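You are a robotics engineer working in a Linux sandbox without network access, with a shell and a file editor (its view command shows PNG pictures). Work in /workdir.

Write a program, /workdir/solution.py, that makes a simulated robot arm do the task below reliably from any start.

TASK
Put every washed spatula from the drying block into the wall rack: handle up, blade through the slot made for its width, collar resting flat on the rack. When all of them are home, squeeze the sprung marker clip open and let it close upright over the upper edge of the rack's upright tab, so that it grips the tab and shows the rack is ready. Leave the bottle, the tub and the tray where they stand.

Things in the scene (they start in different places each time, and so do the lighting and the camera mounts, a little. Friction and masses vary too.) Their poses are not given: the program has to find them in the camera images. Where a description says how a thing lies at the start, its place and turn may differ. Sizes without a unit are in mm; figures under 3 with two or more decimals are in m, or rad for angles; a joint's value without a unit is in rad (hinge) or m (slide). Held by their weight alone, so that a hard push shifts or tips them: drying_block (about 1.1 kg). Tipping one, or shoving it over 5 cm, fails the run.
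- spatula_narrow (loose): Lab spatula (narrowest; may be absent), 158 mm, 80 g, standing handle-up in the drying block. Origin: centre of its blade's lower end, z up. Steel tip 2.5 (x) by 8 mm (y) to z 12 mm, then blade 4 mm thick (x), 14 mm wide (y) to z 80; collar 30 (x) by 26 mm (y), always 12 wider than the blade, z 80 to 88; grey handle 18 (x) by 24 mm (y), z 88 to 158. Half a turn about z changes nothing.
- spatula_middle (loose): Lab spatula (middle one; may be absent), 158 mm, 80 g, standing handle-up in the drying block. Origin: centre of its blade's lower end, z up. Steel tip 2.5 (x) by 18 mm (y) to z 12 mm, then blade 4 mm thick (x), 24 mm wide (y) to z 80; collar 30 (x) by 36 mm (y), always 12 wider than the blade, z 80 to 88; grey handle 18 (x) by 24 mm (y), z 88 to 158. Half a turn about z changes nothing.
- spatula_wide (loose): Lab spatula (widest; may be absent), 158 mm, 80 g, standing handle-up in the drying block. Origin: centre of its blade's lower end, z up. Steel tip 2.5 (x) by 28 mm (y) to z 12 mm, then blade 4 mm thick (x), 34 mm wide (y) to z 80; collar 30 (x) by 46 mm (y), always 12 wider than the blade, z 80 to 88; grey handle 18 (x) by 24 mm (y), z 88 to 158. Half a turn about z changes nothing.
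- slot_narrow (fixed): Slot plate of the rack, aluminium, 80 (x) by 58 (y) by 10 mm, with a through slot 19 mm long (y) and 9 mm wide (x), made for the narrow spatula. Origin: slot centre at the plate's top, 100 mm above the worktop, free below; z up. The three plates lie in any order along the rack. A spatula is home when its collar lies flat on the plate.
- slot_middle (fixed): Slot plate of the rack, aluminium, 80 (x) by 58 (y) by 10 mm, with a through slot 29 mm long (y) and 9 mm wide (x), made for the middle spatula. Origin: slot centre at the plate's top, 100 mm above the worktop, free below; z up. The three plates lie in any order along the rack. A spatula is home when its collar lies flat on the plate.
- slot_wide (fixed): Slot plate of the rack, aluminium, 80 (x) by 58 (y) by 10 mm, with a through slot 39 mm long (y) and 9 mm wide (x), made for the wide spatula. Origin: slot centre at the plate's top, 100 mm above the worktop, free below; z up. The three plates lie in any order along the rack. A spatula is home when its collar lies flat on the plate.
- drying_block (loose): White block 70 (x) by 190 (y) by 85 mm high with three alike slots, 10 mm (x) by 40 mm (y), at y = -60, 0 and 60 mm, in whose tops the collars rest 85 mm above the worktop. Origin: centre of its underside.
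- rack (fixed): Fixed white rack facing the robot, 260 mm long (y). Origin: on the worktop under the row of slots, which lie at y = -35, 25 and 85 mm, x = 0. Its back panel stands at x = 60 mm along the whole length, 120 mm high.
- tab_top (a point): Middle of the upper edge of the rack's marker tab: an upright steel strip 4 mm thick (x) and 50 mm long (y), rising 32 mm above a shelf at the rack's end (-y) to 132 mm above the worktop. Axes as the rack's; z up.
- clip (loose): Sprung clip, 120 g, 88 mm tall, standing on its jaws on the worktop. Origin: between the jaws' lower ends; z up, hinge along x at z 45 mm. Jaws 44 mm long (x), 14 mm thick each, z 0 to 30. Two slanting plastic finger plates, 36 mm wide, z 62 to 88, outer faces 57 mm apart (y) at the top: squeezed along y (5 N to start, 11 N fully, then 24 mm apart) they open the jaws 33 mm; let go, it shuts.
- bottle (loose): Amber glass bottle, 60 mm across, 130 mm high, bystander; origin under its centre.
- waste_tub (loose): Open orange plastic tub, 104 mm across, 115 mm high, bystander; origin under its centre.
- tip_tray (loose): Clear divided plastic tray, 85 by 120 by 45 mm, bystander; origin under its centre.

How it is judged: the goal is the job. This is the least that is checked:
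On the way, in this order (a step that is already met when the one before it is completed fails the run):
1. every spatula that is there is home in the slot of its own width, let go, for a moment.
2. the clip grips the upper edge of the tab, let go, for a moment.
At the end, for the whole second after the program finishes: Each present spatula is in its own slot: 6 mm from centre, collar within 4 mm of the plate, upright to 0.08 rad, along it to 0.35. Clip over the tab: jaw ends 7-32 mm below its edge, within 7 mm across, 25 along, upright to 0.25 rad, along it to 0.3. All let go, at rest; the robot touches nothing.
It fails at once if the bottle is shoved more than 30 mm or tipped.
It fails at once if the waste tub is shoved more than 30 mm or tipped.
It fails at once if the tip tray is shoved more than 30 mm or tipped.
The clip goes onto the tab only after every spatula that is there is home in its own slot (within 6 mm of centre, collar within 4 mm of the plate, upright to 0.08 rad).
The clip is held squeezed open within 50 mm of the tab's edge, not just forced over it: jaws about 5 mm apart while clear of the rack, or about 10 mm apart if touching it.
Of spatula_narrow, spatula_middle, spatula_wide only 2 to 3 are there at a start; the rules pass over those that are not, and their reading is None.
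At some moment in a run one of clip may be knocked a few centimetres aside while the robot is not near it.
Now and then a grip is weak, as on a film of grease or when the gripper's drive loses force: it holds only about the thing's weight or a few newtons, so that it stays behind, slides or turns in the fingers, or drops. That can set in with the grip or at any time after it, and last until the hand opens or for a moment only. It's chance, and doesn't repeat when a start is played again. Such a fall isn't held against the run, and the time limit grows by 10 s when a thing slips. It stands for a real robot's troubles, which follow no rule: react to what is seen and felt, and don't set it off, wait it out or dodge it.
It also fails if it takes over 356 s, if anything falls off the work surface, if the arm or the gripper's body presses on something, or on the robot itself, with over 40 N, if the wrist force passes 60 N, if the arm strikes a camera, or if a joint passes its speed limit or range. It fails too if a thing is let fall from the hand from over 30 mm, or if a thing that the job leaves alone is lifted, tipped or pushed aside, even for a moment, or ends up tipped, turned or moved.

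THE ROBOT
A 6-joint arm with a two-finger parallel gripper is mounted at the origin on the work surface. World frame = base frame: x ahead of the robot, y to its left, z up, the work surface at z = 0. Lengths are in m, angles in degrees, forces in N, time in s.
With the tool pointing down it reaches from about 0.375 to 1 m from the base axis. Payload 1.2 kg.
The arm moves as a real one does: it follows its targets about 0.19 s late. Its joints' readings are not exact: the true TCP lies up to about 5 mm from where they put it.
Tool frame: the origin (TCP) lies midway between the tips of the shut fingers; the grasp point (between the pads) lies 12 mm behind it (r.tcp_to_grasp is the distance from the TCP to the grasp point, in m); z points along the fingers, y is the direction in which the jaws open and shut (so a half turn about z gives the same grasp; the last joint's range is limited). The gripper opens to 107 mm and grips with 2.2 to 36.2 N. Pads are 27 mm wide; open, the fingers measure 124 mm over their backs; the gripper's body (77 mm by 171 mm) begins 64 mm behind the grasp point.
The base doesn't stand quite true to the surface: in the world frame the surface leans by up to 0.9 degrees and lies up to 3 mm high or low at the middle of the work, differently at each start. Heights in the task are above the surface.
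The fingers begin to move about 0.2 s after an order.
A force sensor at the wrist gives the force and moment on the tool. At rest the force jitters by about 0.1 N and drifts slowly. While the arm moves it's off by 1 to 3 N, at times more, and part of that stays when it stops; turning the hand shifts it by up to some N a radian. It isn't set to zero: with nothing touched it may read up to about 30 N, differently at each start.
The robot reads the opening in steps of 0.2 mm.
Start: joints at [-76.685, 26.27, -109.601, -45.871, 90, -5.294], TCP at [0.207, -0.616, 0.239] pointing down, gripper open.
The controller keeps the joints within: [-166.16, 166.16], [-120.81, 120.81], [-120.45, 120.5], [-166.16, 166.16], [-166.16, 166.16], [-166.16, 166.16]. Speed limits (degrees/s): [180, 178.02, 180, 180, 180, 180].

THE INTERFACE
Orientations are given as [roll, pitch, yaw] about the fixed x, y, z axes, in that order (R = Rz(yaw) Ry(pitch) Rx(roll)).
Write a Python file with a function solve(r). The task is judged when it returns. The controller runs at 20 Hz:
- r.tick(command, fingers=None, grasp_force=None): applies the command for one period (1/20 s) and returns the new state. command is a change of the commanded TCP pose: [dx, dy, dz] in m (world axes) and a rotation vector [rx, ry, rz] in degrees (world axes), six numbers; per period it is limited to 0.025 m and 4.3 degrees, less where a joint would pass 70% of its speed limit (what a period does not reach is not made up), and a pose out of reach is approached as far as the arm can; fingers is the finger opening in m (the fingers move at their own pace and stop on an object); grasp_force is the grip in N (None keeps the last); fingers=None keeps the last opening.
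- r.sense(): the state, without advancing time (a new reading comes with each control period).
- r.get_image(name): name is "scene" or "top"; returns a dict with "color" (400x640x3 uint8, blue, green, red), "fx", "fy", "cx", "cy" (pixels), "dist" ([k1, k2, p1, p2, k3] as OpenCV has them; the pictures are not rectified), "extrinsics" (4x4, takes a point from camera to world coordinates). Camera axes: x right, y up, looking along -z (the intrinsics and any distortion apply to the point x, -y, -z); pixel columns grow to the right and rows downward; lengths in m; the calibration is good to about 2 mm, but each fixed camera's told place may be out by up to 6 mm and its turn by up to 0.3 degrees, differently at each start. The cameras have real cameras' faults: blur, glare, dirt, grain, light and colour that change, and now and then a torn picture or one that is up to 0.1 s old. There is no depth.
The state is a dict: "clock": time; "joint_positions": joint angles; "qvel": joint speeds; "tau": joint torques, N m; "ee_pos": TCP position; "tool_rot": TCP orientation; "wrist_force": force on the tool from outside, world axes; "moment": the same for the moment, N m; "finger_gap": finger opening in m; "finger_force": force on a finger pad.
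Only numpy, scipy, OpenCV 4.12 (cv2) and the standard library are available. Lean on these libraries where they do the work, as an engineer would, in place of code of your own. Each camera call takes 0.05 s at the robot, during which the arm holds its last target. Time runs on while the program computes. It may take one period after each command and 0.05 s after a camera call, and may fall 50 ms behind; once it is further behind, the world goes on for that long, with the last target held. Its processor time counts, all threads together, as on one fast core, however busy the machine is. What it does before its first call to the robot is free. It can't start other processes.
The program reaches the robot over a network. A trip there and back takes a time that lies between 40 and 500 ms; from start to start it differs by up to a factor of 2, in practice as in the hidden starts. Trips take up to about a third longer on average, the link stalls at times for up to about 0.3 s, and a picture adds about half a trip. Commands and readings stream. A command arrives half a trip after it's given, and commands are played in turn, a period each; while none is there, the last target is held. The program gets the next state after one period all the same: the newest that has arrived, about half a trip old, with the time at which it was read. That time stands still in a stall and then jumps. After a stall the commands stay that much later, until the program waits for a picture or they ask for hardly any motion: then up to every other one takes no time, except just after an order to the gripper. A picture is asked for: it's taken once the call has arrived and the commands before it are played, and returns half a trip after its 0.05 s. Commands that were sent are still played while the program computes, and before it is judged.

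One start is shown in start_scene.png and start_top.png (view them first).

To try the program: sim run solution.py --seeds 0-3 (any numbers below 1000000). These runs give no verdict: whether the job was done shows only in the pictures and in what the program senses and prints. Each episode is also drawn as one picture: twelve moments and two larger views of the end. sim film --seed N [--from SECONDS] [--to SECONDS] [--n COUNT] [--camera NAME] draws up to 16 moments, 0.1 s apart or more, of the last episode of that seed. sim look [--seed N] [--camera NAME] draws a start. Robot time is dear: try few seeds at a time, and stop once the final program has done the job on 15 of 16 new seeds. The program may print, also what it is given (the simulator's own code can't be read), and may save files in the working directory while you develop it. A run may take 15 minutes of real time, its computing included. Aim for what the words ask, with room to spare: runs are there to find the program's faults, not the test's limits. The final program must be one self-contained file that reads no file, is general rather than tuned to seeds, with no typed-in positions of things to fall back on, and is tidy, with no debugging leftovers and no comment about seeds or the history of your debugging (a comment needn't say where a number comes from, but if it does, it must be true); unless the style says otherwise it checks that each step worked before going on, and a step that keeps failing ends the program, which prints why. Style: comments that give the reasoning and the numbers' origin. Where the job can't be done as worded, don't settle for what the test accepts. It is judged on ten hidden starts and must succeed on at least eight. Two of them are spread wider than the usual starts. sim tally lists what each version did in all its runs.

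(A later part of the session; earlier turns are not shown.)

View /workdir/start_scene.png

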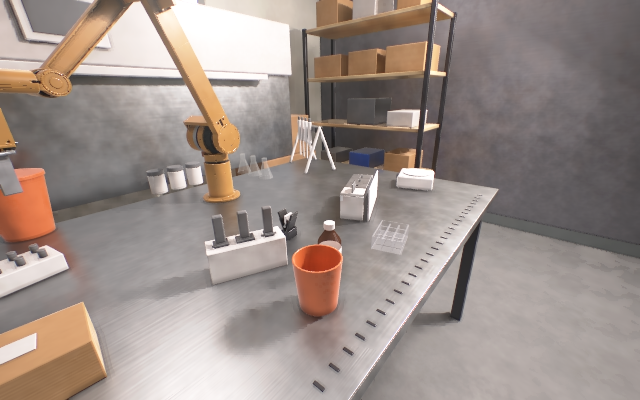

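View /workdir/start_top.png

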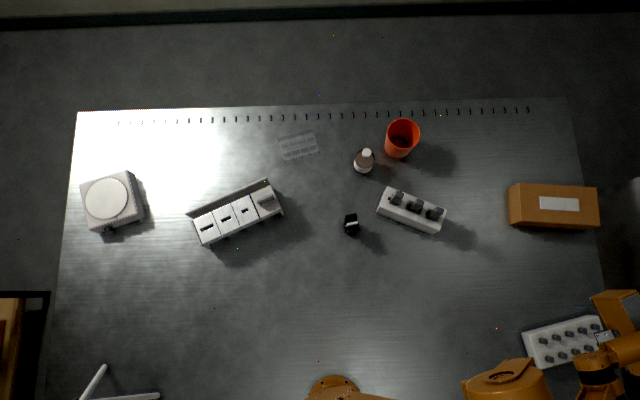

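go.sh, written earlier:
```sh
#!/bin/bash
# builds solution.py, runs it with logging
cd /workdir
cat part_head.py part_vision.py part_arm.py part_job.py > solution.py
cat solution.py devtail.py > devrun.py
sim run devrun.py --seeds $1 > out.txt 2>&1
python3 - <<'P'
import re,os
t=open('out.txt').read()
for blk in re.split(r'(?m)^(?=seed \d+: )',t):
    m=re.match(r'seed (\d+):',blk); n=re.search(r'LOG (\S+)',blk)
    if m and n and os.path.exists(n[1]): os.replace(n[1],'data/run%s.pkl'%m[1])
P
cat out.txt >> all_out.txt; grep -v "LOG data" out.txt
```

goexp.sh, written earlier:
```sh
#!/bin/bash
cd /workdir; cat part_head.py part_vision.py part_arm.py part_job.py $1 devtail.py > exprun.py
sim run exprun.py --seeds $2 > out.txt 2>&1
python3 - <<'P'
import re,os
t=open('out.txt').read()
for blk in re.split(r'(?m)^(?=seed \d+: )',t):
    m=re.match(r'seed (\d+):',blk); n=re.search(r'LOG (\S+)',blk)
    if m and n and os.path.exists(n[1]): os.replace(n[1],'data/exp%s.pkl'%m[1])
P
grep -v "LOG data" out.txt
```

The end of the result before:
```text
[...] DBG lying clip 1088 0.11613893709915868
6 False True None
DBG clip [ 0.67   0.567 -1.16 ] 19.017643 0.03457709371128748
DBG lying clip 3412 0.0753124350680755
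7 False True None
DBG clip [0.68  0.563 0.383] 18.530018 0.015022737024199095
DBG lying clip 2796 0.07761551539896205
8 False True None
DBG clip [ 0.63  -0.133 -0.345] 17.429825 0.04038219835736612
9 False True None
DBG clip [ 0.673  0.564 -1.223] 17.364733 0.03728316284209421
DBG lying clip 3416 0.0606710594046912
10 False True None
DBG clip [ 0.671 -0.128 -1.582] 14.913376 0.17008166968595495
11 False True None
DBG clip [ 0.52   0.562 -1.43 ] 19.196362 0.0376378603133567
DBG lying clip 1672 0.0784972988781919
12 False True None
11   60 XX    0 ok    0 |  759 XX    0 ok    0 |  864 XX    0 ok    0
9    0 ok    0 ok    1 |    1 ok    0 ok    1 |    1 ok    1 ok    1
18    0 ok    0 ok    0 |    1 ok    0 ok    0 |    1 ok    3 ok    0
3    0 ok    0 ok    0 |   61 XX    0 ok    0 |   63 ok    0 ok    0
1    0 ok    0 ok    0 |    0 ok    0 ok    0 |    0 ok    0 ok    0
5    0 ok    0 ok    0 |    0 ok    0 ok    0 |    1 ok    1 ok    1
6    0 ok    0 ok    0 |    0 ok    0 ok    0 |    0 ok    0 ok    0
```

```bash
cd /workdir; python3 - <<'E'
s=open('part_vision.py').read()
s=s.replace("if share > 0.2 else None\n\n\ndef find_dropped","if share > 0.15 else None\n\n\ndef find_dropped")
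s=s.replace('box("wall", 0, 119, 50, 80, 6, 100),\n             box("gap", 0, -10, 99, 80, 250, 0), box("shelf", 0, -100, 95, 80, 64, 10)]','box("wall", 0, 119, 50, 80, 6, 100),\n             box("end", 0, -129, 45, 80, 6, 90), box("gap", 0, -10, 99, 80, 250, 0),\n             box("shelf", 0, -100, 95, 80, 64, 10)]').replace("the end wall and the panel's","the end walls and the panel's")
a=s.index("def find_rack"); b=s.index("    fillings = list(")
s=s[:a]+'''def outside(pose, half_x, half_y):
    """The cells of PLAN outside a rectangle (mm) round a pose."""
    return (abs(local(pose, PLAN)) > np.array([half_x, half_y]) * MM).any(axis=-1)


def search_rack_and_block(top):
    """Rough poses of both. Each is white with three dark marks 60 mm apart, so in glare
    one can pass for the other: the pair that matches best together is taken."""
    rack_pattern = ([(50, 0, 20, 260, -0.3)] + [(0, y, 80, 58, 0.3) for y in (RACK_SLOTS[0] - 60, *RACK_SLOTS)]
                    + [(0, y, 9, 29, -0.7) for y in RACK_SLOTS] + [(0, y - 30, 80, 2, -0.6) for y in RACK_SLOTS])
    block_pattern = [(0, 0, 70, 190, 0.6)] + [(0, y, 26, 36, -0.3) for y in BLOCK_SLOTS]

    def rack_in(allowed):
        # It faces the robot, so its yaw is within a quarter turn of straight ahead.
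        return search(top.plan(PLATE_Z), rack_pattern, np.arange(-90, 90, 3), 4, allowed)

    def block_in(allowed):
        return search(top.plan(BLOCK_Z), block_pattern, np.arange(-90, 90, 4), 8, allowed)

    grey = top.plan(BLOCK_Z, cv2.dilate(top.orange, np.ones((41, 41)))) == 0
    rack, block = rack_in(grey), block_in(None)
    if not outside(rack[0], 90, 200)[np.unravel_index(np.linalg.norm(PLAN - block[0][:2], axis=2).argmin(), grey.shape)]:
        pass
    pairs = [(rack, block_in(outside(rack[0], 90, 200))), (rack_in(grey & outside(block[0], 90, 200)), block)]
    (rack, _), (block, _) = max(pairs, key=lambda pair: pair[0][1] + pair[1][1])
    return rack, block


def fit_rack(top, rough):
    """The rack's pose, and the cost of each order of the plates."""
    order = ("middle",) * 3
    # Where glare hides a slot, the search can be out by a whole plate.
    starts = [np.append(place(rough, [0, y * MM, 0])[:2], rough[2]) for y in (-60, 0, 60)]
    matcher = Matcher(top, [part for start in starts for part in rack_model(start, order, top.eye)])
    fits = [matcher.fit(lambda p: rack_model(p, order, top.eye), start, pose_steps(260)) for start in starts]
    print('DBG rack', np.round([fit[1] for fit in fits]))
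    pose, _ = min(fits, key=lambda fit: fit[1])
    matcher = Matcher(top, rack_model(pose, order, top.eye))
    for _ in range(2):
        pose, _ = matcher.fit(lambda p: rack_model(p, order, top.eye), pose, pose_steps(260))
        costs = {o: matcher.cost(rack_model(pose, o, top.eye)) for o in itertools.permutations(BLADES)}
        order = min(costs, key=costs.get)
    return pose, costs


def fit_block(top, scene, rough):
    """The block's pose, the spatulas' shifts along their slots, the cost of each filling."""
    # Its x is to point away from the robot; half a turn changes nothing.
    pose = np.append(rough[:2], nearest_half_turn(rough[2], np.arctan2(rough[1], rough[0])))
'''+s[b:]
s=s.replace('''    grey = top.plan(BLOCK_Z, cv2.dilate(top.orange, np.ones((41, 41)))) == 0
    rack, block = rack_in(grey), block_in(None)
    if not outside(rack[0], 90, 200)[np.unravel_index(np.linalg.norm(PLAN - block[0][:2], axis=2).argmin(), grey.shape)]:
        pass
''','''    rack, block = rack_in(None), block_in(None)
''').replace("rack_in(grey & outside","rack_in(outside")
open('part_vision.py','w').write(s)
s=open('part_job.py').read()
s=s.replace('''        self.rack_seen, orders = find_rack(self.top)
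        self.block_seen, self.shifts, fillings = find_block(self.top, scene, self.rack_seen)
''','''        rack, block = search_rack_and_block(self.top)
        self.rack_seen, orders = fit_rack(self.top, rack)
        self.block_seen, self.shifts, fillings = fit_block(self.top, scene, block)
''')
open('part_job.py','w').write(s)
s=open('tg.py').read()
s=s.replace("rk,o=find_rack(v); bk,sh,f=find_block(v,sc,rk)","a,b=search_rack_and_block(v); rk,o=fit_rack(v,a); bk,sh,f=fit_block(v,sc,b)").replace('.replace("print(","(lambda *a:0)(")','.replace("print(\'DBG c","(lambda *a:0)(\'").replace("print(\'DBG rack\',","print(end=\'\',*[").replace("fits]))\\n    pose, _ = min","fits])])\\n    pose, _ = min")').replace("(11,9,18,3,1,5,6)","(11,9,18,3,1,5,6,0,12,21)")
open('tg.py','w').write(s)
E
OPENBLAS_NUM_THREADS=1 python3 tg.py
```

```text
[1833. 1475. 2033.][1962. 1904. 1611.][1095. 1073. 1069.][1082. 1089. 1080.]11    0 ok    0 ok    0 |  704 XX    0 ok    0 |  808 XX    0 ok    0
[1735. 1269. 1883.][1825. 1420. 1974.][1896. 1546. 2038.][1952. 1736. 2028.]9    0 ok    0 ok    1 |    1 ok    0 ok    1 |    1 ok    1 ok    1
[1645. 1236. 1762.][1716. 1375. 1824.][1760. 1487. 1868.][1684. 1527. 1713.]18    0 ok    0 ok    0 |    0 ok    0 ok    0 |    1 ok    3 ok    0
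[1627. 1181. 1832.][1517. 1141. 1801.][1729. 1548. 1226.][1740. 1685. 1385.]3    0 ok    0 ok    0 |    0 ok    0 ok    0 |    1 ok    0 ok    0
[1940. 1290. 2026.][1944. 1317. 2035.][1923. 1375. 2025.][1875. 1523. 1947.]1    0 ok    0 ok    0 |    0 ok    0 ok    0 |    0 ok    0 ok    0
[1764. 1099. 1823.][1838. 1238. 1905.][1932. 1419. 2011.][2062. 1727. 2159.]5    0 ok    0 ok    0 |    0 ok    0 ok    0 |    1 ok    1 ok    1
[2401. 1630. 2351.][2395. 1617. 2344.][2351. 1579. 2305.][2299. 1684. 2271.]6    0 ok    0 ok    0 |    0 ok    0 ok    0 |    0 ok    0 ok    0
[2021. 1388. 1775.][2067. 1517. 1957.][2128. 1608. 2108.][2224. 1719. 2287.]0    0 ok    0 ok    0 |    1 ok    0 ok    0 |    2 ok    0 ok    0
[2477. 1938. 2507.][2441. 1889. 2474.][2429. 1866. 2466.][2377. 1840. 2410.]12    0 ok    0 ok    0 |    0 ok    0 ok    0 |    1 ok    0 ok    0
[2000. 1347. 2093.][1961. 1327. 2110.][1915. 1314. 2114.][1892. 1384. 2128.]21    0 ok    0 ok    0 |    0 ok    0 ok    0 |    1 ok    0 ok    0
```

```bash
cd /workdir; python3 - <<'E'
s=open('part_vision.py').read()
s=s.replace('''"""The rack's pose, and the cost of each order of the plates."""''','''"""The rack's pose, the cost of each order of the plates, and the share of the
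    picture that the model explains."""''').replace("    return pose, costs\n","    return pose, costs, 1 - costs[order] / matcher.cost([])\n").replace("    print('DBG rack', np.round([fit[1] for fit in fits]))\n","")
open('part_vision.py','w').write(s)
s=open('part_job.py').read()
s=s.replace('''        start = arm.clock
        self.top, scene = arm.look("top", 10), arm.look("scene", 5)
        # A picture takes 0.05 s and one and a half trips.
        arm.trip = ((arm.clock - start) / 15 - 0.05) / 1.5
        rack, block = search_rack_and_block(self.top)
        self.rack_seen, orders = fit_rack(self.top, rack)
''','''        start = arm.clock
        scene = arm.look("scene", 6)
        # A picture takes 0.05 s and one and a half trips.
        arm.trip = ((arm.clock - start) / 6 - 0.05) / 1.5
        # Glare can wipe out the rack, but the light keeps changing.
        for _ in range(5):
            self.top = arm.look("top", 10)
            rack, block = search_rack_and_block(self.top)
            self.rack_seen, orders, share = fit_rack(self.top, rack)
            print('DBG rack share', round(share, 2))
            if share > 0.2:
                break
        else:
            raise Failure("the rack cannot be made out")
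''')
open('part_job.py','w').write(s)
s=open('part_arm.py').read()
s=s.replace('''        shots = [self.robot.get_image(name) for _ in range(count)]
        self.step()
''','''        shots = [self.robot.get_image(name) for _ in range(count)]
        self.step()
''')
open('part_arm.py','w').write(s)
E
cat > exp_rec.py <<'E'

_swing=Arm.swing; _step=Arm.step; _done=set()
def swing(self,start,goal,bow=0.0):
    if self.held is not None and self.held[1] not in _done and goal[0]-start[0]>.3:
        _done.add(self.held[1]); self.count=int(np.random.default_rng(int(abs(start[1])*1e5)).integers(8,22))
    _swing(self,start,goal,bow)
def step(self,pos=None,rot=None,**g):
    if getattr(self,'count',None) is not None:
        self.count-=1; clip=self.held and self.held[1]>20
        if self.count==0: g={'fingers':.066 if clip else .028}; print('STAGED DROP',self.clock)
        if self.count==(-14 if clip else -8): g={'fingers':0.0}; self.count=None
    _step(self,pos,rot,**g)
Arm.swing=swing; Arm.step=step
E
time ./goexp.sh exp_rec.py 19-21 | grep -v "DBG pinch"
```

```text
seed 19: ran (94.95 s, 4.5 s of it while the program computed)
  peaks (forces smoothed over 0.04 s; joint_speed as a share of its limit): {'wrist_N': 20.1, 'joint_speed': 0.46}
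  printed:
    DBG rack share 0.68
    DBG clip [ 0.5   -0.128 -0.867] 32.482468 0.78529001421107
     15.3 s  the block holds (None, 'wide', 'middle'), the plates are ('narrow', 'wide', 'middle')
    DBG 0.27 [0.42  0.319 0.365] [ 0.601 -0.193 -0.24 ] 20.0 [54.22822531]
     46.3 s  the rack is [-6.5 -5.6  0.7] mm from where it was seen
     72.6 s  the grip is weak; gripping anew
    STAGED DROP 82.775
     83.8 s  it has slipped out of the fingers; looking again
    DBG stock [False, False, False] [False, True, False]
    DBG clip [ 0.5   -0.128 -0.867] 32.488644 0.7848417635239711
    DBG dropped [0.382 0.076 2.937] False 0.3197978716862444 [ 0.25 -0.1 ]
    DBG rooms [-inf -inf -inf -inf -inf]
    Stopped: the middle spatula lies where the hand cannot get at it
seed 20: ran (272.33 s, 4.92 s of it while the program computed)
  peaks (forces smoothed over 0.04 s; joint_speed as a share of its limit): {'wrist_N': 33.16, 'joint_speed': 0.43}
  printed:
    DBG rack share 0.64
    DBG clip [ 0.597  0.007 -0.158] 29.746807 0.7677468331989523
     16.2 s  the block holds ('wide', None, 'middle'), the plates are ('middle', 'narrow', 'wide')
    DBG 0.27 [0.416 0.262 0.493] [ 0.444 -0.298 -0.194] 20.0 [42.73788211]
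     45.2 s  the rack is [-3.5  3.4 -3. ] mm from where it was seen
    STAGED DROP 74.8
     76.0 s  it has slipped out of the fingers; looking again
    DBG stock [False, False, False] [False, False, True]
    DBG clip [ 0.597  0.007 -0.157] 30.026596 0.762676103104393
    DBG dropped [ 0.256 -0.395  4.297] False 0.21072238858224202 [ 0.1  -0.15]
    DBG rooms [0.02 0.02 0.02 0.02 -inf]
     83.1 s  picking up the wide spatula
    DBG lying gap 0.023958999999999998
    DBG push 1 [-45.  20.] [ 1.2  0.7 -0.1] [0. 0. 0.]
    DBG push -1 [ 0. 20.] [-0.5 -0.2 -0.1] [0. 0. 0.]
    DBG stop (0, 0) -77.1 False 0.0 [-0.3 -0.2  0.5]
    DBG walls [ 1.  -4.3]
    145.2 s  the wide spatula is home
    DBG stop (0, 0) -77.7 False 0.0 [ 0.  -0.   0.5]
    DBG walls [ 2.  -3.3]
    191.1 s  the middle spatula is home
    DBG stock [True, False, True] [False, False, False]
    DBG clip [ 0.597  0.007 -0.158] 29.77573 0.7626369158816537
    DBG clip gap 0.023711999999999997 24.980389773845673
    STAGED DROP 216.4
    218.0 s  it has slipped out of the fingers; looking again
    DBG stock [True, False, True] [False, False, False]
    DBG clip on -4.0 -1.0 0.013 1.17
    DBG clip [ 0.552  0.134 -0.826] 28.065052 0.5326985471627506
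    DBG clip gap 0.023711999999999997 24.977440237998962
    DBG clip met 0.8423244583473655 0.0
    DBG walls [ 5.1 -6.9]
    DBG stock [True, False, True] [False, False, False]
    DBG clip on 1.3 0.9 0.007 0.52
    270.7 s  done: the spatulas are home and the clip is on the tab
seed 21: ran (302.02 s, 4.82 s of it while the program computed)
  peaks (forces smoothed over 0.04 s; joint_speed as a share of its limit): {'wrist_N': 28.65, 'joint_speed': 0.43}
  printed:
    DBG rack share 0.59
    DBG clip [ 0.591  0.033 -1.066] 32.954475 0.7295080568178733
     13.3 s  the block holds ('wide', 'middle', None), the plates are ('wide', 'middle', 'narrow')
    DBG 0.16 [0.567 0.272 0.479] [ 0.483 -0.151 -0.426] 20.0 [54.5341003]
     42.8 s  the rack is [-8.8 -6.9 -0.1] mm from where it was seen
     66.9 s  the grip is weak; gripping anew
     71.4 s  the grip is weak; gripping anew
    STAGED DROP 80.5833
     81.5 s  it has slipped out of the fingers; looking again
    DBG stock [False, False, False] [True, False, False]
    DBG clip [ 0.591  0.032 -1.077] 33.265724 0.6967357674500847
    DBG dropped [0.417 0.257 2.931] True 0.23602748290419406 [-0.05 -1.1 ]
    DBG rooms [ 0.003 -0.023 -0.018  0.02    -inf]
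     87.8 s  picking up the middle spatula
    DBG lying gap 0.024453
    DBG push -1 [50.  0.] [-1.2 -0.5 -0.5] [0. 0. 0.]
    DBG push 1 [ 0. 20.] [1.3 1.  0.8] [0. 0. 0.]
    DBG stop (0, 0) 6.1 False 0.0 [-0.  -0.   0.5]
    DBG stop (-4, 0) 6.9 False 0.0 [-0.1 -0.1  0.5]
    DBG stop (4, 0) 6.6 False 0.0 [-0.  -0.   0.5]
    142.5 s  the blade misses the slot; setting it straight
    DBG push -1 [ 0. 20.] [-1.  -0.1 -0.2] [0. 0. 0.]
    DBG push 1 [ 0. 20.] [1.3 1.  0.2] [0. 0. 0.]
    DBG stop (0, 0) -0.9 False 0.0 [ 0.  -0.   0.5]
    DBG stop (-4, 0) 0.1 False 0.0 [ 0.1 -0.   0.5]
    DBG stop (4, 0) -0.4 False 0.0 [ 0.  -0.   0.5]
    DBG stop (-8, 0) 0.2 False 0.0 [-0.1 -0.1  0.5]
    DBG stop (8, 0) -0.1 False 0.0 [ 0.  -0.   0.5]
    DBG stop (0, 3) -0.4 False 0.0 [-0.1 -0.   0.5]
    DBG stop (0, -3) -0.9 False 0.0 [ 0.  -0.   0.5]
    185.6 s  it does not go into this slot
    DBG stop (0, 0) -0.5 False 0.0 [-0.1 -0.1  0.5]
    DBG stop (-4, 0) -0.1 False 0.0 [-0.2 -0.1  0.5]
    DBG stop (4, 0) -0.5 False 0.0 [-0.1 -0.1  0.5]
    200.1 s  the blade misses the slot; setting it straight
    DBG push -1 [ 0. 20.] [-0.9 -0.4 -0.1] [0. 0. 0.]
    DBG push 1 [ 0. 20.] [1.4 1.  0.8] [0. 0. 0.]
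    DBG stop (0, 0) -0.3 False 0.0 [-0.1 -0.1  0.5]
    DBG stop (-4, 0) 0.1 False 0.0 [-0.1 -0.1  0.5]
    DBG stop (4, 0) -0.3 False 0.0 [ 0.  -0.1  0.5]
    DBG stop (-8, 0) 0.2 False 0.0 [ 0.1 -0.   0.5]
    DBG stop (8, 0) -0.1 False 0.0 [-0.1 -0.1  0.5]
    DBG stop (0, 3) -0.2 False 0.0 [-0.1  0.   0.5]
    DBG stop (0, -3) -0.1 False 0.0 [-0.  -0.1  0.5]
    243.6 s  it does not go into this slot
    DBG stop (0, 0) -1.2 False 0.0 [-0.  -0.1  0.5]
    DBG stop (-4, 0) -0.1 False 0.0 [-0.  -0.1  0.5]
    DBG stop (4, 0) -0.7 False 0.0 [ 0.  -0.   0.5]
    258.0 s  the blade misses the slot; setting it straight
    DBG push -1 [ 0. 20.] [-1.3 -0.6 -0. ] [0. 0. 0.]
    DBG push 1 [ 0. 20.] [1.3 0.9 0.9] [0. 0. 0.]
    DBG stop (0, 0) -1.1 False 0.0 [-0.1 -0.1  0.5]
    DBG stop (-4, 0) -0.1 False 0.0 [-0.2 -0.2  0.5]
    DBG stop (4, 0) -0.7 False 0.0 [-0.1 -0.1  0.5]
    DBG stop (-8, 0) 0.0 False 0.0 [-0.1 -0.1  0.5]
    DBG stop (8, 0) -0.3 False 0.0 [-0.1 -0.   0.5]
    DBG stop (0, 3) -1.1 False 0.0 [-0.1 -0.   0.5]
    DBG stop (0, -3) -0.6 False 0.0 [-0.1 -0.1  0.5]
    300.5 s  it does not go into this slot
    Stopped: the spatula in the hand fits no slot
seed 19 drawn, picture: /workdir/pics/film_46_19.png
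seed 20 drawn, picture: /workdir/pics/film_46_20.png
seed 21 drawn, picture: /workdir/pics/film_46_21.png
3 run

real	3m4.322s
user	0m0.042s
sys	0m0.012s
```

```bash
cd /workdir; sed -i "s#data/run%s.pkl#data/%s.pkl#" pl.py; python3 pl.py exp21 60 135; python3 - <<'E'
from dev import *
np.set_printoptions(suppress=True,linewidth=200,precision=2)
L,I=pickle.load(open('data/exp19.pkl','rb'))
for s in L[::3]:
    if 69<s['clock']<73: print(round(s['clock'],2),round(s['ee_pos'][2]*1e3,1),s['wrist_force'],round(s['finger_gap']*1e3,1),round(s['finger_force'],2))
E
sim film --seed 21 --from 96 --to 132 --n 9 --camera scene
```

View /workdir/v0.png

View /workdir/pics/film_46_21.png

```text
69.09 109.1 [-2.39 -6.22  6.16] 49.9 0.0
69.22 109.1 [-2.15 -6.12  5.93] 49.9 0.0
69.39 109.1 [-2.16 -6.12  6.06] 49.4 0.0
69.53 109.1 [-2.17 -5.93  6.02] 46.7 0.0
69.67 109.1 [-2.02 -6.09  6.06] 43.0 0.0
69.85 109.1 [-2.35 -6.03  6.13] 38.8 0.0
69.99 109.1 [-2.26 -6.23  5.96] 35.3 0.0
70.08 109.1 [-2.22 -5.87  5.94] 33.1 0.0
70.23 109.1 [-2.21 -6.06  6.13] 29.6 0.0
70.43 109.1 [-2.15 -6.19  6.27] 24.7 0.2
70.6 109.1 [-2.41 -5.91  6.7 ] 24.2 2.19
70.72 109.1 [-2.43 -5.94  6.34] 24.0 2.2
70.89 109.1 [-2.17 -5.87  6.2 ] 24.0 2.2
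71.0 109.1 [-2.44 -5.7   6.24] 24.0 2.2
71.19 109.1 [-2.44 -6.54  6.62] 24.0 5.94
71.33 109.1 [-2.39 -6.26  6.44] 24.0 5.94
71.49 109.1 [-2.37 -6.31  6.52] 24.0 5.94
71.6 109.1 [-2.35 -6.12  6.33] 24.0 5.94
71.69 109.1 [-2.23 -6.31  6.29] 24.0 5.94
71.95 108.8 [-2.47 -6.56  6.71] 24.0 5.94
72.09 108.2 [-2.45 -6.47  6.97] 24.0 5.94
72.17 108.1 [-2.7  -6.42  6.75] 24.0 5.94
72.37 107.7 [-2.22 -7.    6.65] 24.0 5.94
72.52 107.6 [-2.43 -6.47  6.75] 24.0 5.94
72.69 107.6 [-2.47 -6.8   6.94] 24.0 5.94
72.85 107.6 [-2.17 -6.61  6.61] 24.0 5.94
72.98 107.6 [-2.58 -6.84  6.79] 24.0 5.94
picture: /workdir/pics/part_1_21.png
```

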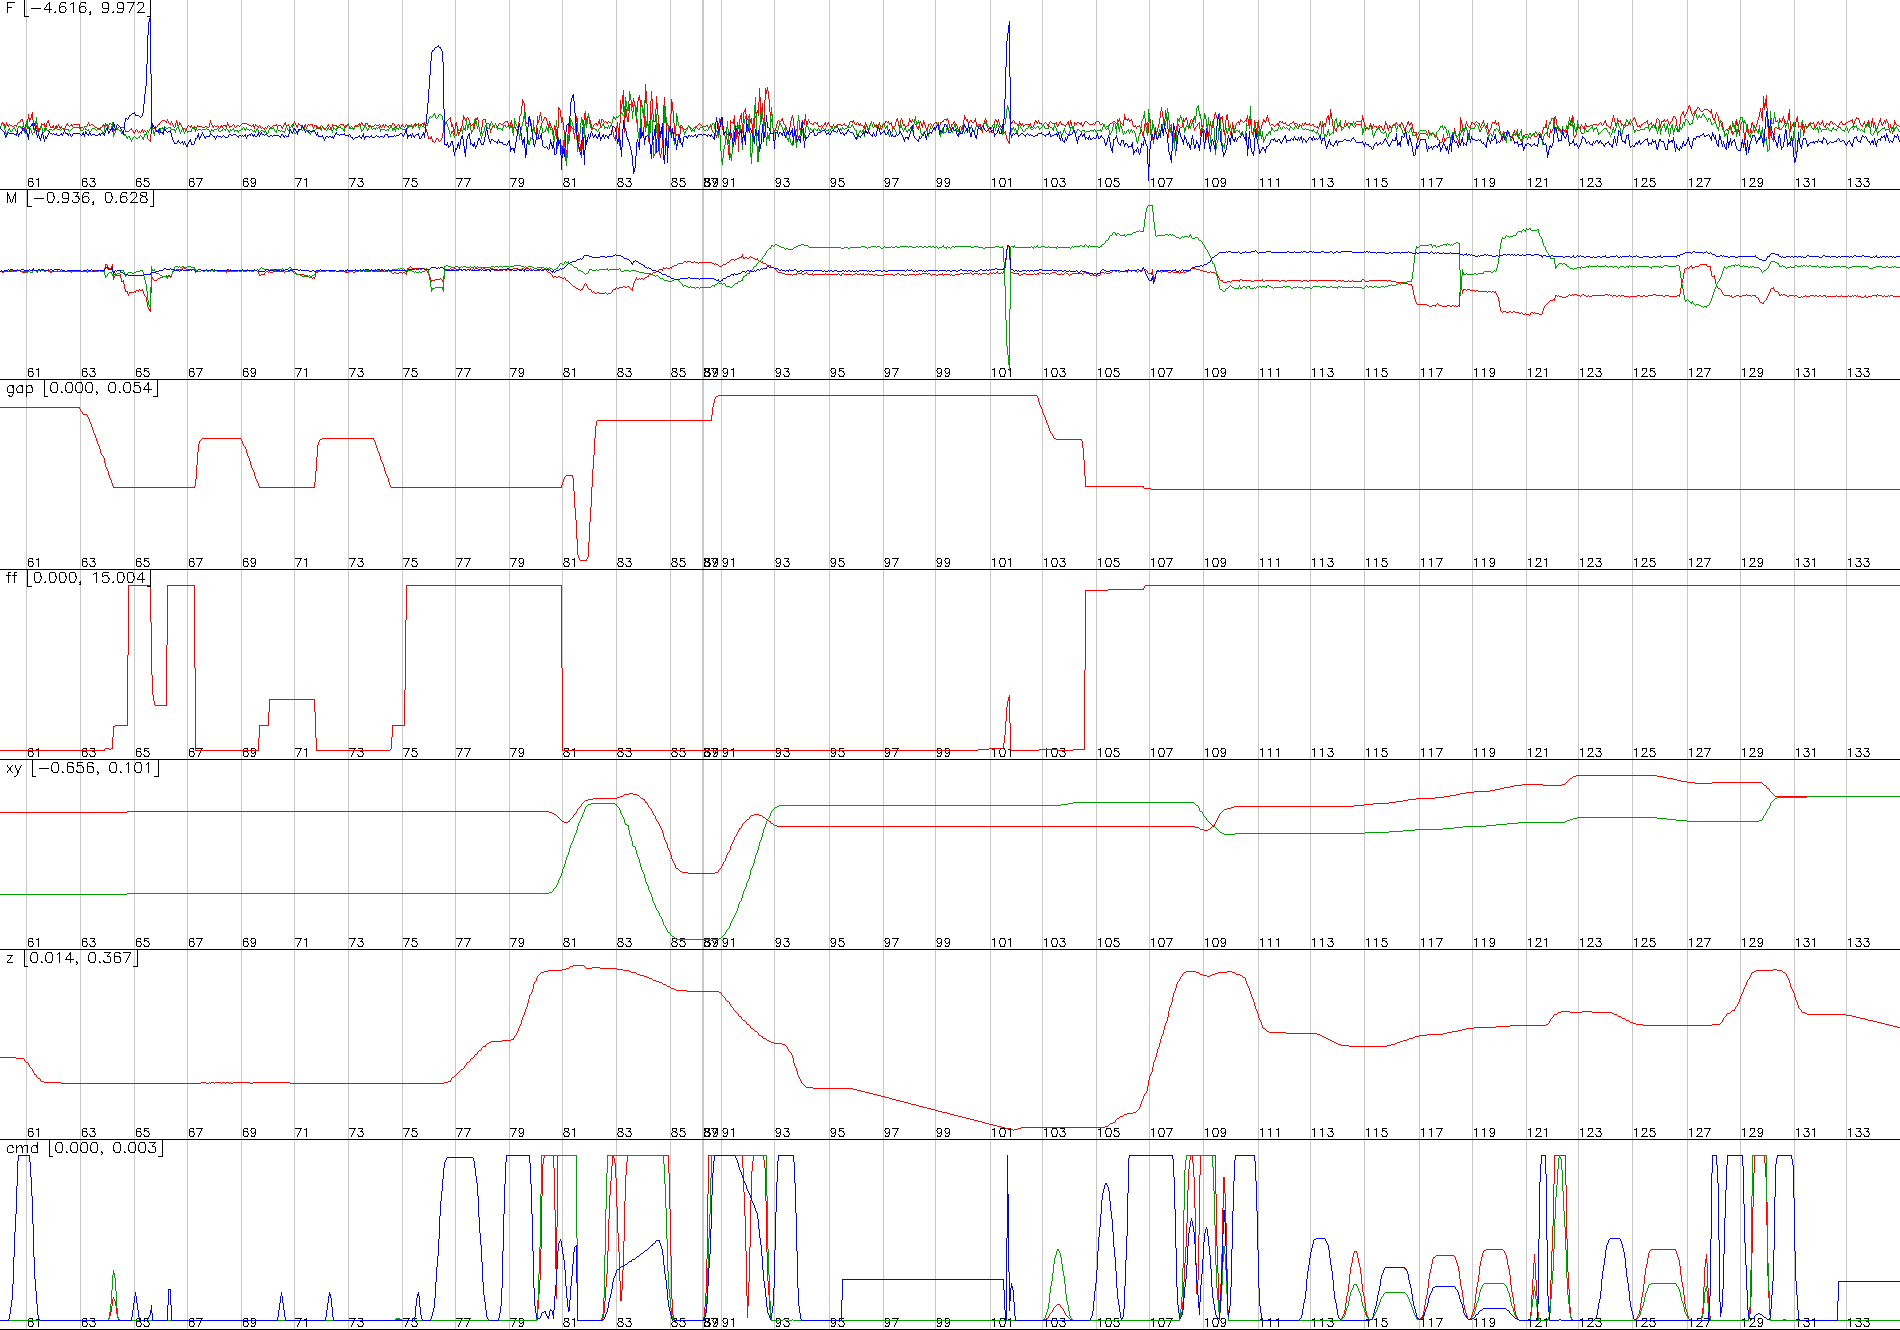

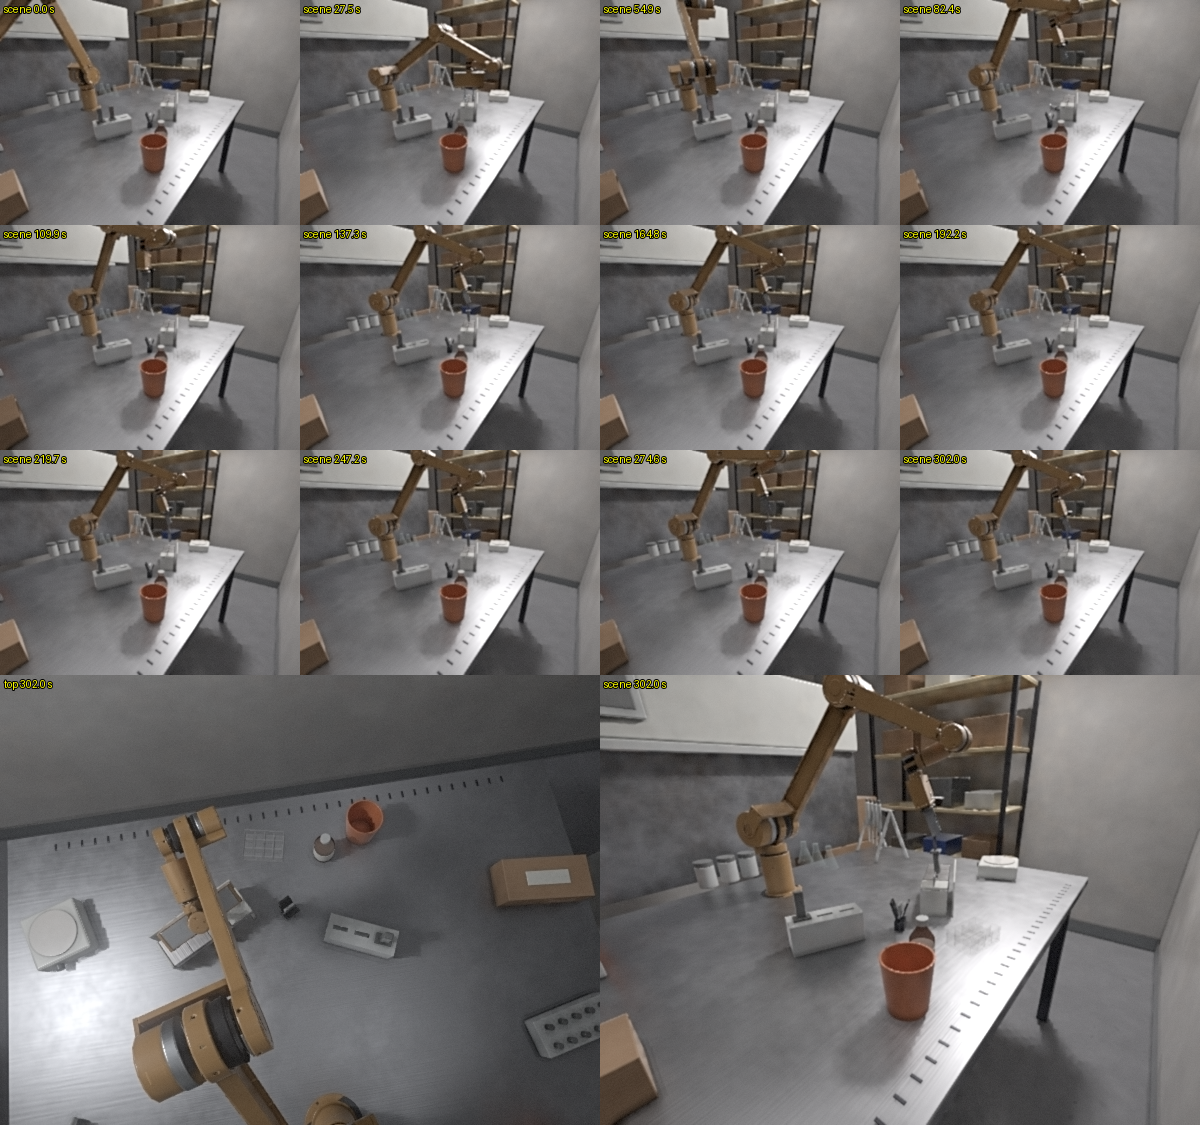

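```bash
cd /workdir && ls -la && wc -l part_*.py && cat part_head.py part_arm.py
```

```bash
cd /workdir && cat part_job.py | head -c 29000
```

```bash
cd /workdir && cat part_job.py | tail -c +29001; cat go.sh goexp.sh exp_rec.py devtail.py
```

```bash
cd /workdir && cat part_vision.py
```

```text
total 25672
drwxr-xr-x  4 agent agent     4096 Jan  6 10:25 .
drwxr-xr-x 23 root  root      4096 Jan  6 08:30 ..
-rw-r--r--  1 agent agent    21412 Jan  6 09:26 all_out.txt
-rw-r--r--  1 agent agent     2526 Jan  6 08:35 c1.py
-rw-r--r--  1 agent agent     4084 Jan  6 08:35 coarse.pkl
drwxr-xr-x  2 agent agent     4096 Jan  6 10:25 data
-rw-r--r--  1 agent agent      631 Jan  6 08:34 dev.py
-rw-r--r--  1 agent agent    54481 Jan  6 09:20 devrun.py
-rw-r--r--  1 agent agent      625 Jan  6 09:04 devtail.py
-rw-r--r--  1 agent agent 15160263 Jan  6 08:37 e1.pkl
-rw-r--r--  1 agent agent     3914 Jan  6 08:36 e1.py
-rw-r--r--  1 agent agent  8508120 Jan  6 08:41 e2.pkl
-rw-r--r--  1 agent agent     6195 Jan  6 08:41 e2.py
-rw-r--r--  1 agent agent     2008 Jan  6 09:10 exp_clip.py
-rw-r--r--  1 agent agent      930 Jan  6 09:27 exp_drop.py
-rw-r--r--  1 agent agent      688 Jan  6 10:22 exp_rec.py
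-rw-r--r--  1 agent agent    73436 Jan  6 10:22 exprun.py
-rwxr-xr-x  1 agent agent      524 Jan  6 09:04 go.sh
-rwxr-xr-x  1 agent agent      427 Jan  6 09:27 goexp.sh
-rw-r--r--  1 agent agent     1234 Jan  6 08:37 kin.py
-rw-r--r--  1 agent agent     3629 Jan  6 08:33 log.txt
-rw-r--r--  1 agent agent     7194 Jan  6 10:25 out.txt
-rw-r--r--  1 agent agent    12999 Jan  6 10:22 part_arm.py
-rw-r--r--  1 agent agent     3550 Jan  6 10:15 part_head.py
-rw-r--r--  1 agent agent    34047 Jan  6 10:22 part_job.py
-rw-r--r--  1 agent agent    21527 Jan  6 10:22 part_vision.py
drwxr-xr-x  2 agent agent     4096 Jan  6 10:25 pics
-rw-r--r--  1 agent agent      570 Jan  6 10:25 pl.py
-rw-r--r--  1 agent agent      732 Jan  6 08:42 plot.py
-rw-r--r--  1 agent agent      285 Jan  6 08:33 probe.py
-rw-r--r--  1 agent agent      462 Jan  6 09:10 sh.py
-rw-r--r--  1 agent agent    53856 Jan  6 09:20 solution.py
-rw-r--r--  1 agent agent   287010 Jan  1  1970 start_scene.png
-rw-r--r--  1 agent agent   335430 Jan  1  1970 start_top.png
-rw-r--r--  1 agent agent     1141 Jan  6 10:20 tg.py
-rw-r--r--  1 agent agent     1952 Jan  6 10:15 tl.py
-rw-r--r--  1 agent agent     1442 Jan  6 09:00 tv.py
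-rw-r--r--  1 agent agent   286435 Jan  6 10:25 v0.png
-rw-r--r--  1 agent agent  1289550 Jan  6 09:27 v1.png
-rw-r--r--  1 agent agent      482 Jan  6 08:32 view.py
  280 part_arm.py
   78 part_head.py
  666 part_job.py
  418 part_vision.py
 1442 total
"""Racks the washed spatulas, then clips the marker onto the rack's tab.

1. The wrist is turned over, because the arm cannot reach the nearer things otherwise.
2. Box models of rack, block and clip are fitted to the pictures.
3. The cameras are not good enough for the slots, so the rack is then measured by touch.
4. Each spatula is centred, gripped, lowered into its slot by feel and checked by its fit.
5. The clip is squeezed open, lowered over the tab by feel and let go.

The grip is watched all the time. After any trouble the robot looks at what is where and
goes on from there, also with a thing that has fallen onto the worktop.
"""

import itertools

import cv2
import numpy as np
from scipy.optimize import least_squares
from scipy.spatial.transform import Rotation

MM = 1e-3
UP = np.array([0.0, 0.0, 1.0])
PERIOD = 0.05

# The things, from the task's description: widths and places along y in mm, the rest in m.
BLADES = {"narrow": 14, "middle": 24, "wide": 34}
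RACK_SLOTS = (-35, 25, 85)
BLOCK_SLOTS = (-60, 0, 60)
TAB_Y = -105                    # not given: measured by feeling the tab and the slots' ends
PLATE_Z, TAB_Z, BLOCK_Z = 0.100, 0.132, 0.085
TIP_LENGTH, BLADE_LENGTH, SPATULA_LENGTH = 0.012, 0.080, 0.158
CLIP_HEIGHT = 0.088
CLEAR_Z = 0.195                 # above the tallest thing, a spatula in the rack (0.178)

# The arm's links (m), fitted to its joint and TCP readings, which they reproduce exactly.
SHOULDER_Z, SIDE_OFFSET, TOOL_LENGTH = 0.26358, 0.05996, 0.21779
LINKS = np.array([0.5184, 0.37915, 0.15379])
FLANGE_TO_TOOL = Rotation.from_matrix([[0, 0, 1], [0, -1, 0], [1, 0, 0]])
JOINT_RANGE = np.radians([163, 118, 118, 163, 163, 163])    # 2 to 3 degrees inside the limits
PARK = (-70, 20, -100, 135, -90, 0)     # joints (degrees): out of both cameras' way

# The hand: half a pad's width, and points on its outline in the tool's frame (the body as
# the task gives it, and the bracket that the pictures show on one side).
PAD_HALF_WIDTH = 0.0135
HAND_OUTLINE = np.array([*itertools.product((-39, 0, 39), range(-86, 87, 43), (-75, -150)), (-78, 0, -65)]) * MM
ACROSS = -np.pi / 2             # the spin that makes the jaws close along a thing's x

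# How things are held.
SOFT_GRIP = 2.2                 # N, the least the gripper can do
SPATULA_GRIP = 15.0             # N; ample for 80 g, and a push on its end can still turn it
CLIP_GRIP = 25.0                # N, twice what opens the clip fully
LEAN = np.radians(20)           # takes the reach above a slot from 0.62 m to 0.77 m
STANDING_GRIP = 0.115           # grasp point above the blade's end: pads 11 mm clear of the collar
LYING_GRIP = 0.125              # the same for a fallen spatula, whose collar has to swing round
CLIP_GRIP_HEIGHT = 0.055        # TCP above the jaws' ends, so that the whole plates lie on the pads

# The patch of worktop that is searched, as a grid of world (x, y): the arm's working area.
PLAN_STEP = 0.002
PLAN = np.dstack(np.meshgrid(np.arange(0.2, 0.95, PLAN_STEP), np.arange(-0.6, 0.62, PLAN_STEP), indexing="ij"))
EDGE_BLUR = 1.6                 # pixels over which an edge is spread in the pictures


class Trouble(Exception):
    """A step did not work; it is worth looking and trying again."""


class Failure(Exception):
    """The job cannot be finished."""


def turn(axis, angle):
    return Rotation.from_euler(axis, angle)


def nearest_half_turn(angle, wanted):
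    """angle plus a number of half turns, as close to wanted as can be."""
    return wanted + (angle - wanted + np.pi / 2) % np.pi - np.pi / 2


# --------------------------------------------------------------------------------------
# The arm
# --------------------------------------------------------------------------------------

def forward(q):
    """TCP position and orientation for these joint angles."""
    pitch = np.cumsum([q[1], -q[2], q[3]])
    rot = Rotation.from_euler("ZYZ", [q[0], pitch[2], q[4] - np.pi / 2]) * turn("x", q[5]) * FLANGE_TO_TOOL
    wrist = turn("z", q[0]).apply([LINKS @ np.sin(pitch), SIDE_OFFSET, SHOULDER_Z + LINKS @ np.cos(pitch)])
    return wrist + rot.apply(UP * TOOL_LENGTH), rot


def inverse(pos, rot):
    """Joint angles with the wrist folded back (joint 5 negative); None if out of reach."""
    wrist = pos - rot.apply(UP * TOOL_LENGTH)
    radius = np.sqrt(max(wrist[0] ** 2 + wrist[1] ** 2 - SIDE_OFFSET ** 2, 0))
    q1 = np.arctan2(wrist[1], wrist[0]) - np.arctan2(SIDE_OFFSET, radius)
    flange = turn("z", -q1) * rot * FLANGE_TO_TOOL.inv()
    axis = flange.apply([1, 0, 0])
    q5 = -np.arccos(np.clip(-axis[1], -1, 1))
    pitch = np.arctan2(axis[2], -axis[0]) % (2 * np.pi)
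    q6 = (turn("z", np.pi / 2 - q5) * turn("y", -pitch) * flange).as_rotvec()[0]
    out, up = radius - LINKS[2] * np.sin(pitch), wrist[2] - SHOULDER_Z - LINKS[2] * np.cos(pitch)
    cos_elbow = (out ** 2 + up ** 2 - LINKS[0] ** 2 - LINKS[1] ** 2) / (2 * LINKS[0] * LINKS[1])
    if abs(cos_elbow) > 0.97 or q5 > -0.4:      # near a singularity joints would have to race
        return None
    elbow = np.arccos(cos_elbow)
    q2 = np.arctan2(out, up) - np.arctan2(LINKS[1] * np.sin(elbow), LINKS[0] + LINKS[1] * cos_elbow)
    q = np.array([q1, q2, -elbow, pitch - q2 - elbow, q5, q6])
    return q if (abs(q) < JOINT_RANGE).all() else None


def hand(yaw, lean=0.0, spin=0.0):
    """The hand pointing down, but tipped by lean towards the x of a frame with this yaw.

    Its jaws close along that frame's y, or along its x with a spin of a quarter turn.
    """
    return turn("z", yaw) * turn("y", np.pi - lean) * turn("z", spin)


def away(pos):
    """The level direction from the robot's base to pos."""
    return np.append(pos[:2], 0) / np.linalg.norm(pos[:2])


def least_lean(pose_at):
    """The smallest angle for which the arm reaches pose_at(angle), a (position, orientation)."""
    for angle in np.radians(np.arange(0, 21)):
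        if inverse(*pose_at(angle)) is not None:
            return angle
    raise Trouble(f"{np.round(pose_at(0.0)[0], 3)} is out of reach")


def corridor(pos, rot, height, outward):
    """The way from pos up to a height, as two waypoints: straight up as far as the arm
    reaches, then on a slant towards the robot (against outward)."""
    step = 0.005

    def reaches(point):
        return inverse(point + step * outward, rot) is not None

    knee = np.array(pos, float)
    while knee[2] < height and reaches(knee + step * UP):
        knee = knee + step * UP
    summit = np.append(knee[:2], max(height, knee[2]))
    for back in np.arange(0, 0.3, step):
        if reaches(summit - back * outward):
            return knee, summit - back * outward
    return knee, knee


def ease(cruise):
    """A run from 0 to 1, one value a period, for a move that would take cruise seconds at
    its top speed; that speed is built up and taken away smoothly."""
    ramp = np.hanning(int(np.clip(cruise * 1.5, 0.25, 0.7) / PERIOD) + 2)[1:-1]
    run = np.cumsum(np.convolve(np.ones(int(cruise / PERIOD) + 1), ramp))
    return run / run[-1]


class Arm:
    """Motion, fingers and touch. pos and rot are the commanded pose of the TCP."""

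    def __init__(self, robot):
        self.robot = robot
        self.states = [robot.sense()]
        self.trip = 0.3             # s, there and back; measured with the first pictures
        self.held = None            # (finger gap, force) on the thing that is being carried
        self.weakened = False       # whether the pads have lost their force since it was taken
        self.pos, self.rot = forward(self.joints())

    def reading(self, key, count=1):
        return np.mean([state[key] for state in self.states[-count:]], axis=0)

    def joints(self):
        return np.radians(self.reading("joint_positions", 4))

    @property
    def clock(self):
        return self.states[-1]["clock"]

    def step(self, pos=None, rot=None, **gripper):
        pos = self.pos if pos is None else np.array(pos, float)
        rot = self.rot if rot is None else rot
        state = self.robot.tick(np.append(pos - self.pos, (rot * self.rot.inv()).as_rotvec(degrees=True)), **gripper)
        self.pos, self.rot = pos, rot
        if state["clock"] > self.clock:     # in a stall the same reading comes again
            self.states = self.states[-19:] + [state]
        if self.held is not None:
            gap, force = self.held
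            if state["finger_gap"] < gap - 6 * MM:
                self.held = None
                raise Trouble("it has slipped out of the fingers")
            self.weakened |= state["finger_force"] < 0.6 * force

    def wait(self, seconds, until=lambda: False):
        end = self.clock + seconds
        while self.clock < end and not until():
            self.step()

    def steady(self, key, tolerance):
        return np.ptp([state[key] for state in self.states[-4:]], axis=0).max() < tolerance

    def settle(self):
        """Waits until the last command has been played and the arm has stopped."""
        self.wait(self.trip + 0.25)
        self.wait(1.0, until=lambda: np.linalg.norm(self.reading("ee_pos") - self.pos) < 0.3 * MM
                  or self.steady("ee_pos", 0.1 * MM))

    def look(self, name, count):
        shots = [self.robot.get_image(name) for _ in range(count)]
        self.step()
        return View(shots)

    def swing(self, start, goal, bow=0.0):
        """A move in joint space, bowed out halfway by bow. It is kept under the controller's
        limits (0.5 m/s, 1.5 rad/s, joints 2.2 rad/s): what a period does not reach is lost."""
        def joints(u):
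            return start + u * (goal - start) + 4 * u * (1 - u) * bow

        marks = np.linspace(0, 1, 21)
        knots = np.array([joints(u) for u in marks])
        poses = [forward(q) for q in knots]
        times = [max(np.linalg.norm(b[0] - a[0]) / 0.4, (b[1] * a[1].inv()).magnitude() / 1.3, change / 1.5, 1e-6)
                 for a, b, change in zip(poses, poses[1:], abs(np.diff(knots, axis=0)).max(axis=1))]
        times = np.append(0, np.cumsum(times))
        for u in np.interp(ease(times[-1]) * times[-1], times, marks):
            self.step(*forward(joints(u)))

    def resync(self):
        """At rest and touching nothing, the readings show the controller's own target."""
        self.settle()
        self.wait(1.0, until=lambda: self.steady("ee_pos", 0.15 * MM))
        if np.linalg.norm(self.reading("ee_pos") - self.pos) > 1 * MM:
            self.wait(0.6)
            self.pos, self.rot = forward(self.joints())

    def fold_wrist(self):
        """Turns the wrist over, so that its link points back at the base.

        As it starts, the arm cannot bring a down-pointing hand nearer than 0.61 m to the
        base at the height of the things (the elbow's limit); folded, it covers 0.31 to
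        0.70 m. The way leads through the wrist's singularity at joint 5 = 0, which is
        crossed with all other joints still, high up and to the side of the work.
        """
        path = [self.joints(), *np.radians([[-60, 15, -90, 65, 12, 0], [-60, 15, -90, 65, -12, 0], PARK])]
        for start, goal in zip(path, path[1:]):
            self.swing(start, goal)
        self.settle()
        self.wait(0.5)
        self.pos, self.rot = forward(self.joints())
        if abs(self.joints() - path[-1]).max() > 0.1:
            raise Trouble("the wrist did not turn over")

    def travel(self, pos, rot, loaded):
        """A long move. A load is carried close in, where a fall would hit no bystander."""
        start, goal = inverse(self.pos, self.rot), inverse(pos, rot)
        if start is None or goal is None:
            raise Trouble(f"{np.round(pos, 3)} is out of reach")
        middle, bow = (start + goal) / 2, 0.0
        if loaded and abs(goal[0] - start[0]) > 0.5:
            pos, rot = forward(middle)
            pos[:2] *= min(0.43 / np.linalg.norm(pos[:2]), 1)
            inner = inverse(pos, rot)
            if inner is not None:
                bow = inner - middle
        self.swing(start, goal, bow)

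    def move(self, pos, rot=None, speed=0.15, until=lambda: False):
        """A straight move in free space."""
        rot = self.rot if rot is None else rot
        if inverse(pos, rot) is None:
            raise Trouble(f"{np.round(pos, 3)} is out of reach")
        start_pos, start_rot = self.pos, self.rot
        twist = (rot * start_rot.inv()).as_rotvec()
        if np.linalg.norm(pos - start_pos) < 0.05 * MM and np.linalg.norm(twist) < 1e-4:
            return
        for u in ease(max(np.linalg.norm(pos - start_pos) / speed, np.linalg.norm(twist) / 1.2)):
            if until():
                break
            self.step(start_pos + u * (pos - start_pos), Rotation.from_rotvec(u * twist) * start_rot)

    def tare(self):
        """The force sensor's zero wanders with every move, so it is read anew, at rest."""
        self.settle()
        self.wait(0.1)
        return self.reading("wrist_force", 3)

    def feel(self, goal, speed, limit, zero, give=False):
        """Moves towards goal until something pushes back with limit (N).

        Returns where the TCP met it, or None if the way was free. The arm gives about
        6 N per mm and the news comes up to 0.8 s late, so speed sets the force of a touch.
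        With give, it yields to a push from the side, slowly enough for that delay.
        """
        if inverse(goal, self.rot) is None:
            raise Trouble(f"{np.round(goal, 3)} is out of reach")
        way = goal - self.pos
        length = np.linalg.norm(way)
        direction = way / max(length, 1e-9)

        def touching():
            return all((zero - state["wrist_force"]) @ direction > limit for state in self.states[-2:])

        count = int(length / speed / PERIOD) + 1
        for _ in range(count):
            side = self.reading("wrist_force", 2) - zero
            side -= direction * (side @ direction)
            excess = side * (1 - 1.5 / max(np.linalg.norm(side), 1.5))      # N beyond the noise
            self.step(self.pos + way / count + give * excess * 0.4 * MM * PERIOD)
            if touching():
                break
        else:
            self.wait(self.trip + 0.6,
                      until=lambda: touching() or (goal - self.reading("ee_pos")) @ direction < 0.2 * MM)
            if not touching():
                return None
        met = self.reading("ee_pos")
        self.step(self.pos + direction * np.clip((met - self.pos) @ direction - 0.5 * MM, -0.02, 0))
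        return met

    def fingers(self, gap, force=None, wait=True):
        """Orders the fingers and waits until they have arrived or stopped on something."""
        self.held = None
        self.step(fingers=gap, grasp_force=force)
        if wait:
            self.wait(self.trip + 0.3)
            self.wait(2.0, until=lambda: self.steady("finger_gap", 0.3 * MM) and (
                abs(self.reading("finger_gap") - gap) < 1 * MM or self.reading("finger_force") > 1))
        return self.reading("finger_gap")

    def grip(self, force):
        """Closes on a thing, and from then on watches whether it stays in the fingers."""
        gap = self.fingers(0.0, force)
        self.held, self.weakened = (gap, force), self.reading("finger_force") < 0.6 * force
        return gap

    def pinch(self, thickness):
        """Closes slowly and as softly as the gripper can on a thing of this thickness.

        The gap at the first touch on a pad tells how far off centre the thing stood, and
        the wrist's moment, which is far less noisy than its force, tells to which side.
        Returns the way from the commanded TCP to the thing's mid-plane.
        """
        self.settle()
        zero = self.reading("moment", 3)
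        jaws = self.rot.apply([0, 1, 0])
        gap, touches = self.reading("finger_gap"), []
        end = self.clock + 4.0
        while len(touches) < 3:
            gap = max(gap - 1.2 * MM, thickness - 6 * MM, 0.0)
            self.step(fingers=gap, grasp_force=SOFT_GRIP)
            if touches or self.reading("finger_force") > 0.02:
                touches.append(self.states[-1])
            elif self.reading("finger_gap") < max(thickness - 4 * MM, 1 * MM) or self.clock > end:
                raise Trouble("there is nothing between the fingers")
        push = np.cross(np.mean([s["moment"] for s in touches], axis=0) - zero, self.rot.apply(UP)) @ jaws
        off_centre = np.sign(push) * max(touches[0]["finger_gap"] - thickness, 0) / 2
        return jaws * (off_centre + (touches[0]["ee_pos"] - self.pos) @ jaws)
```

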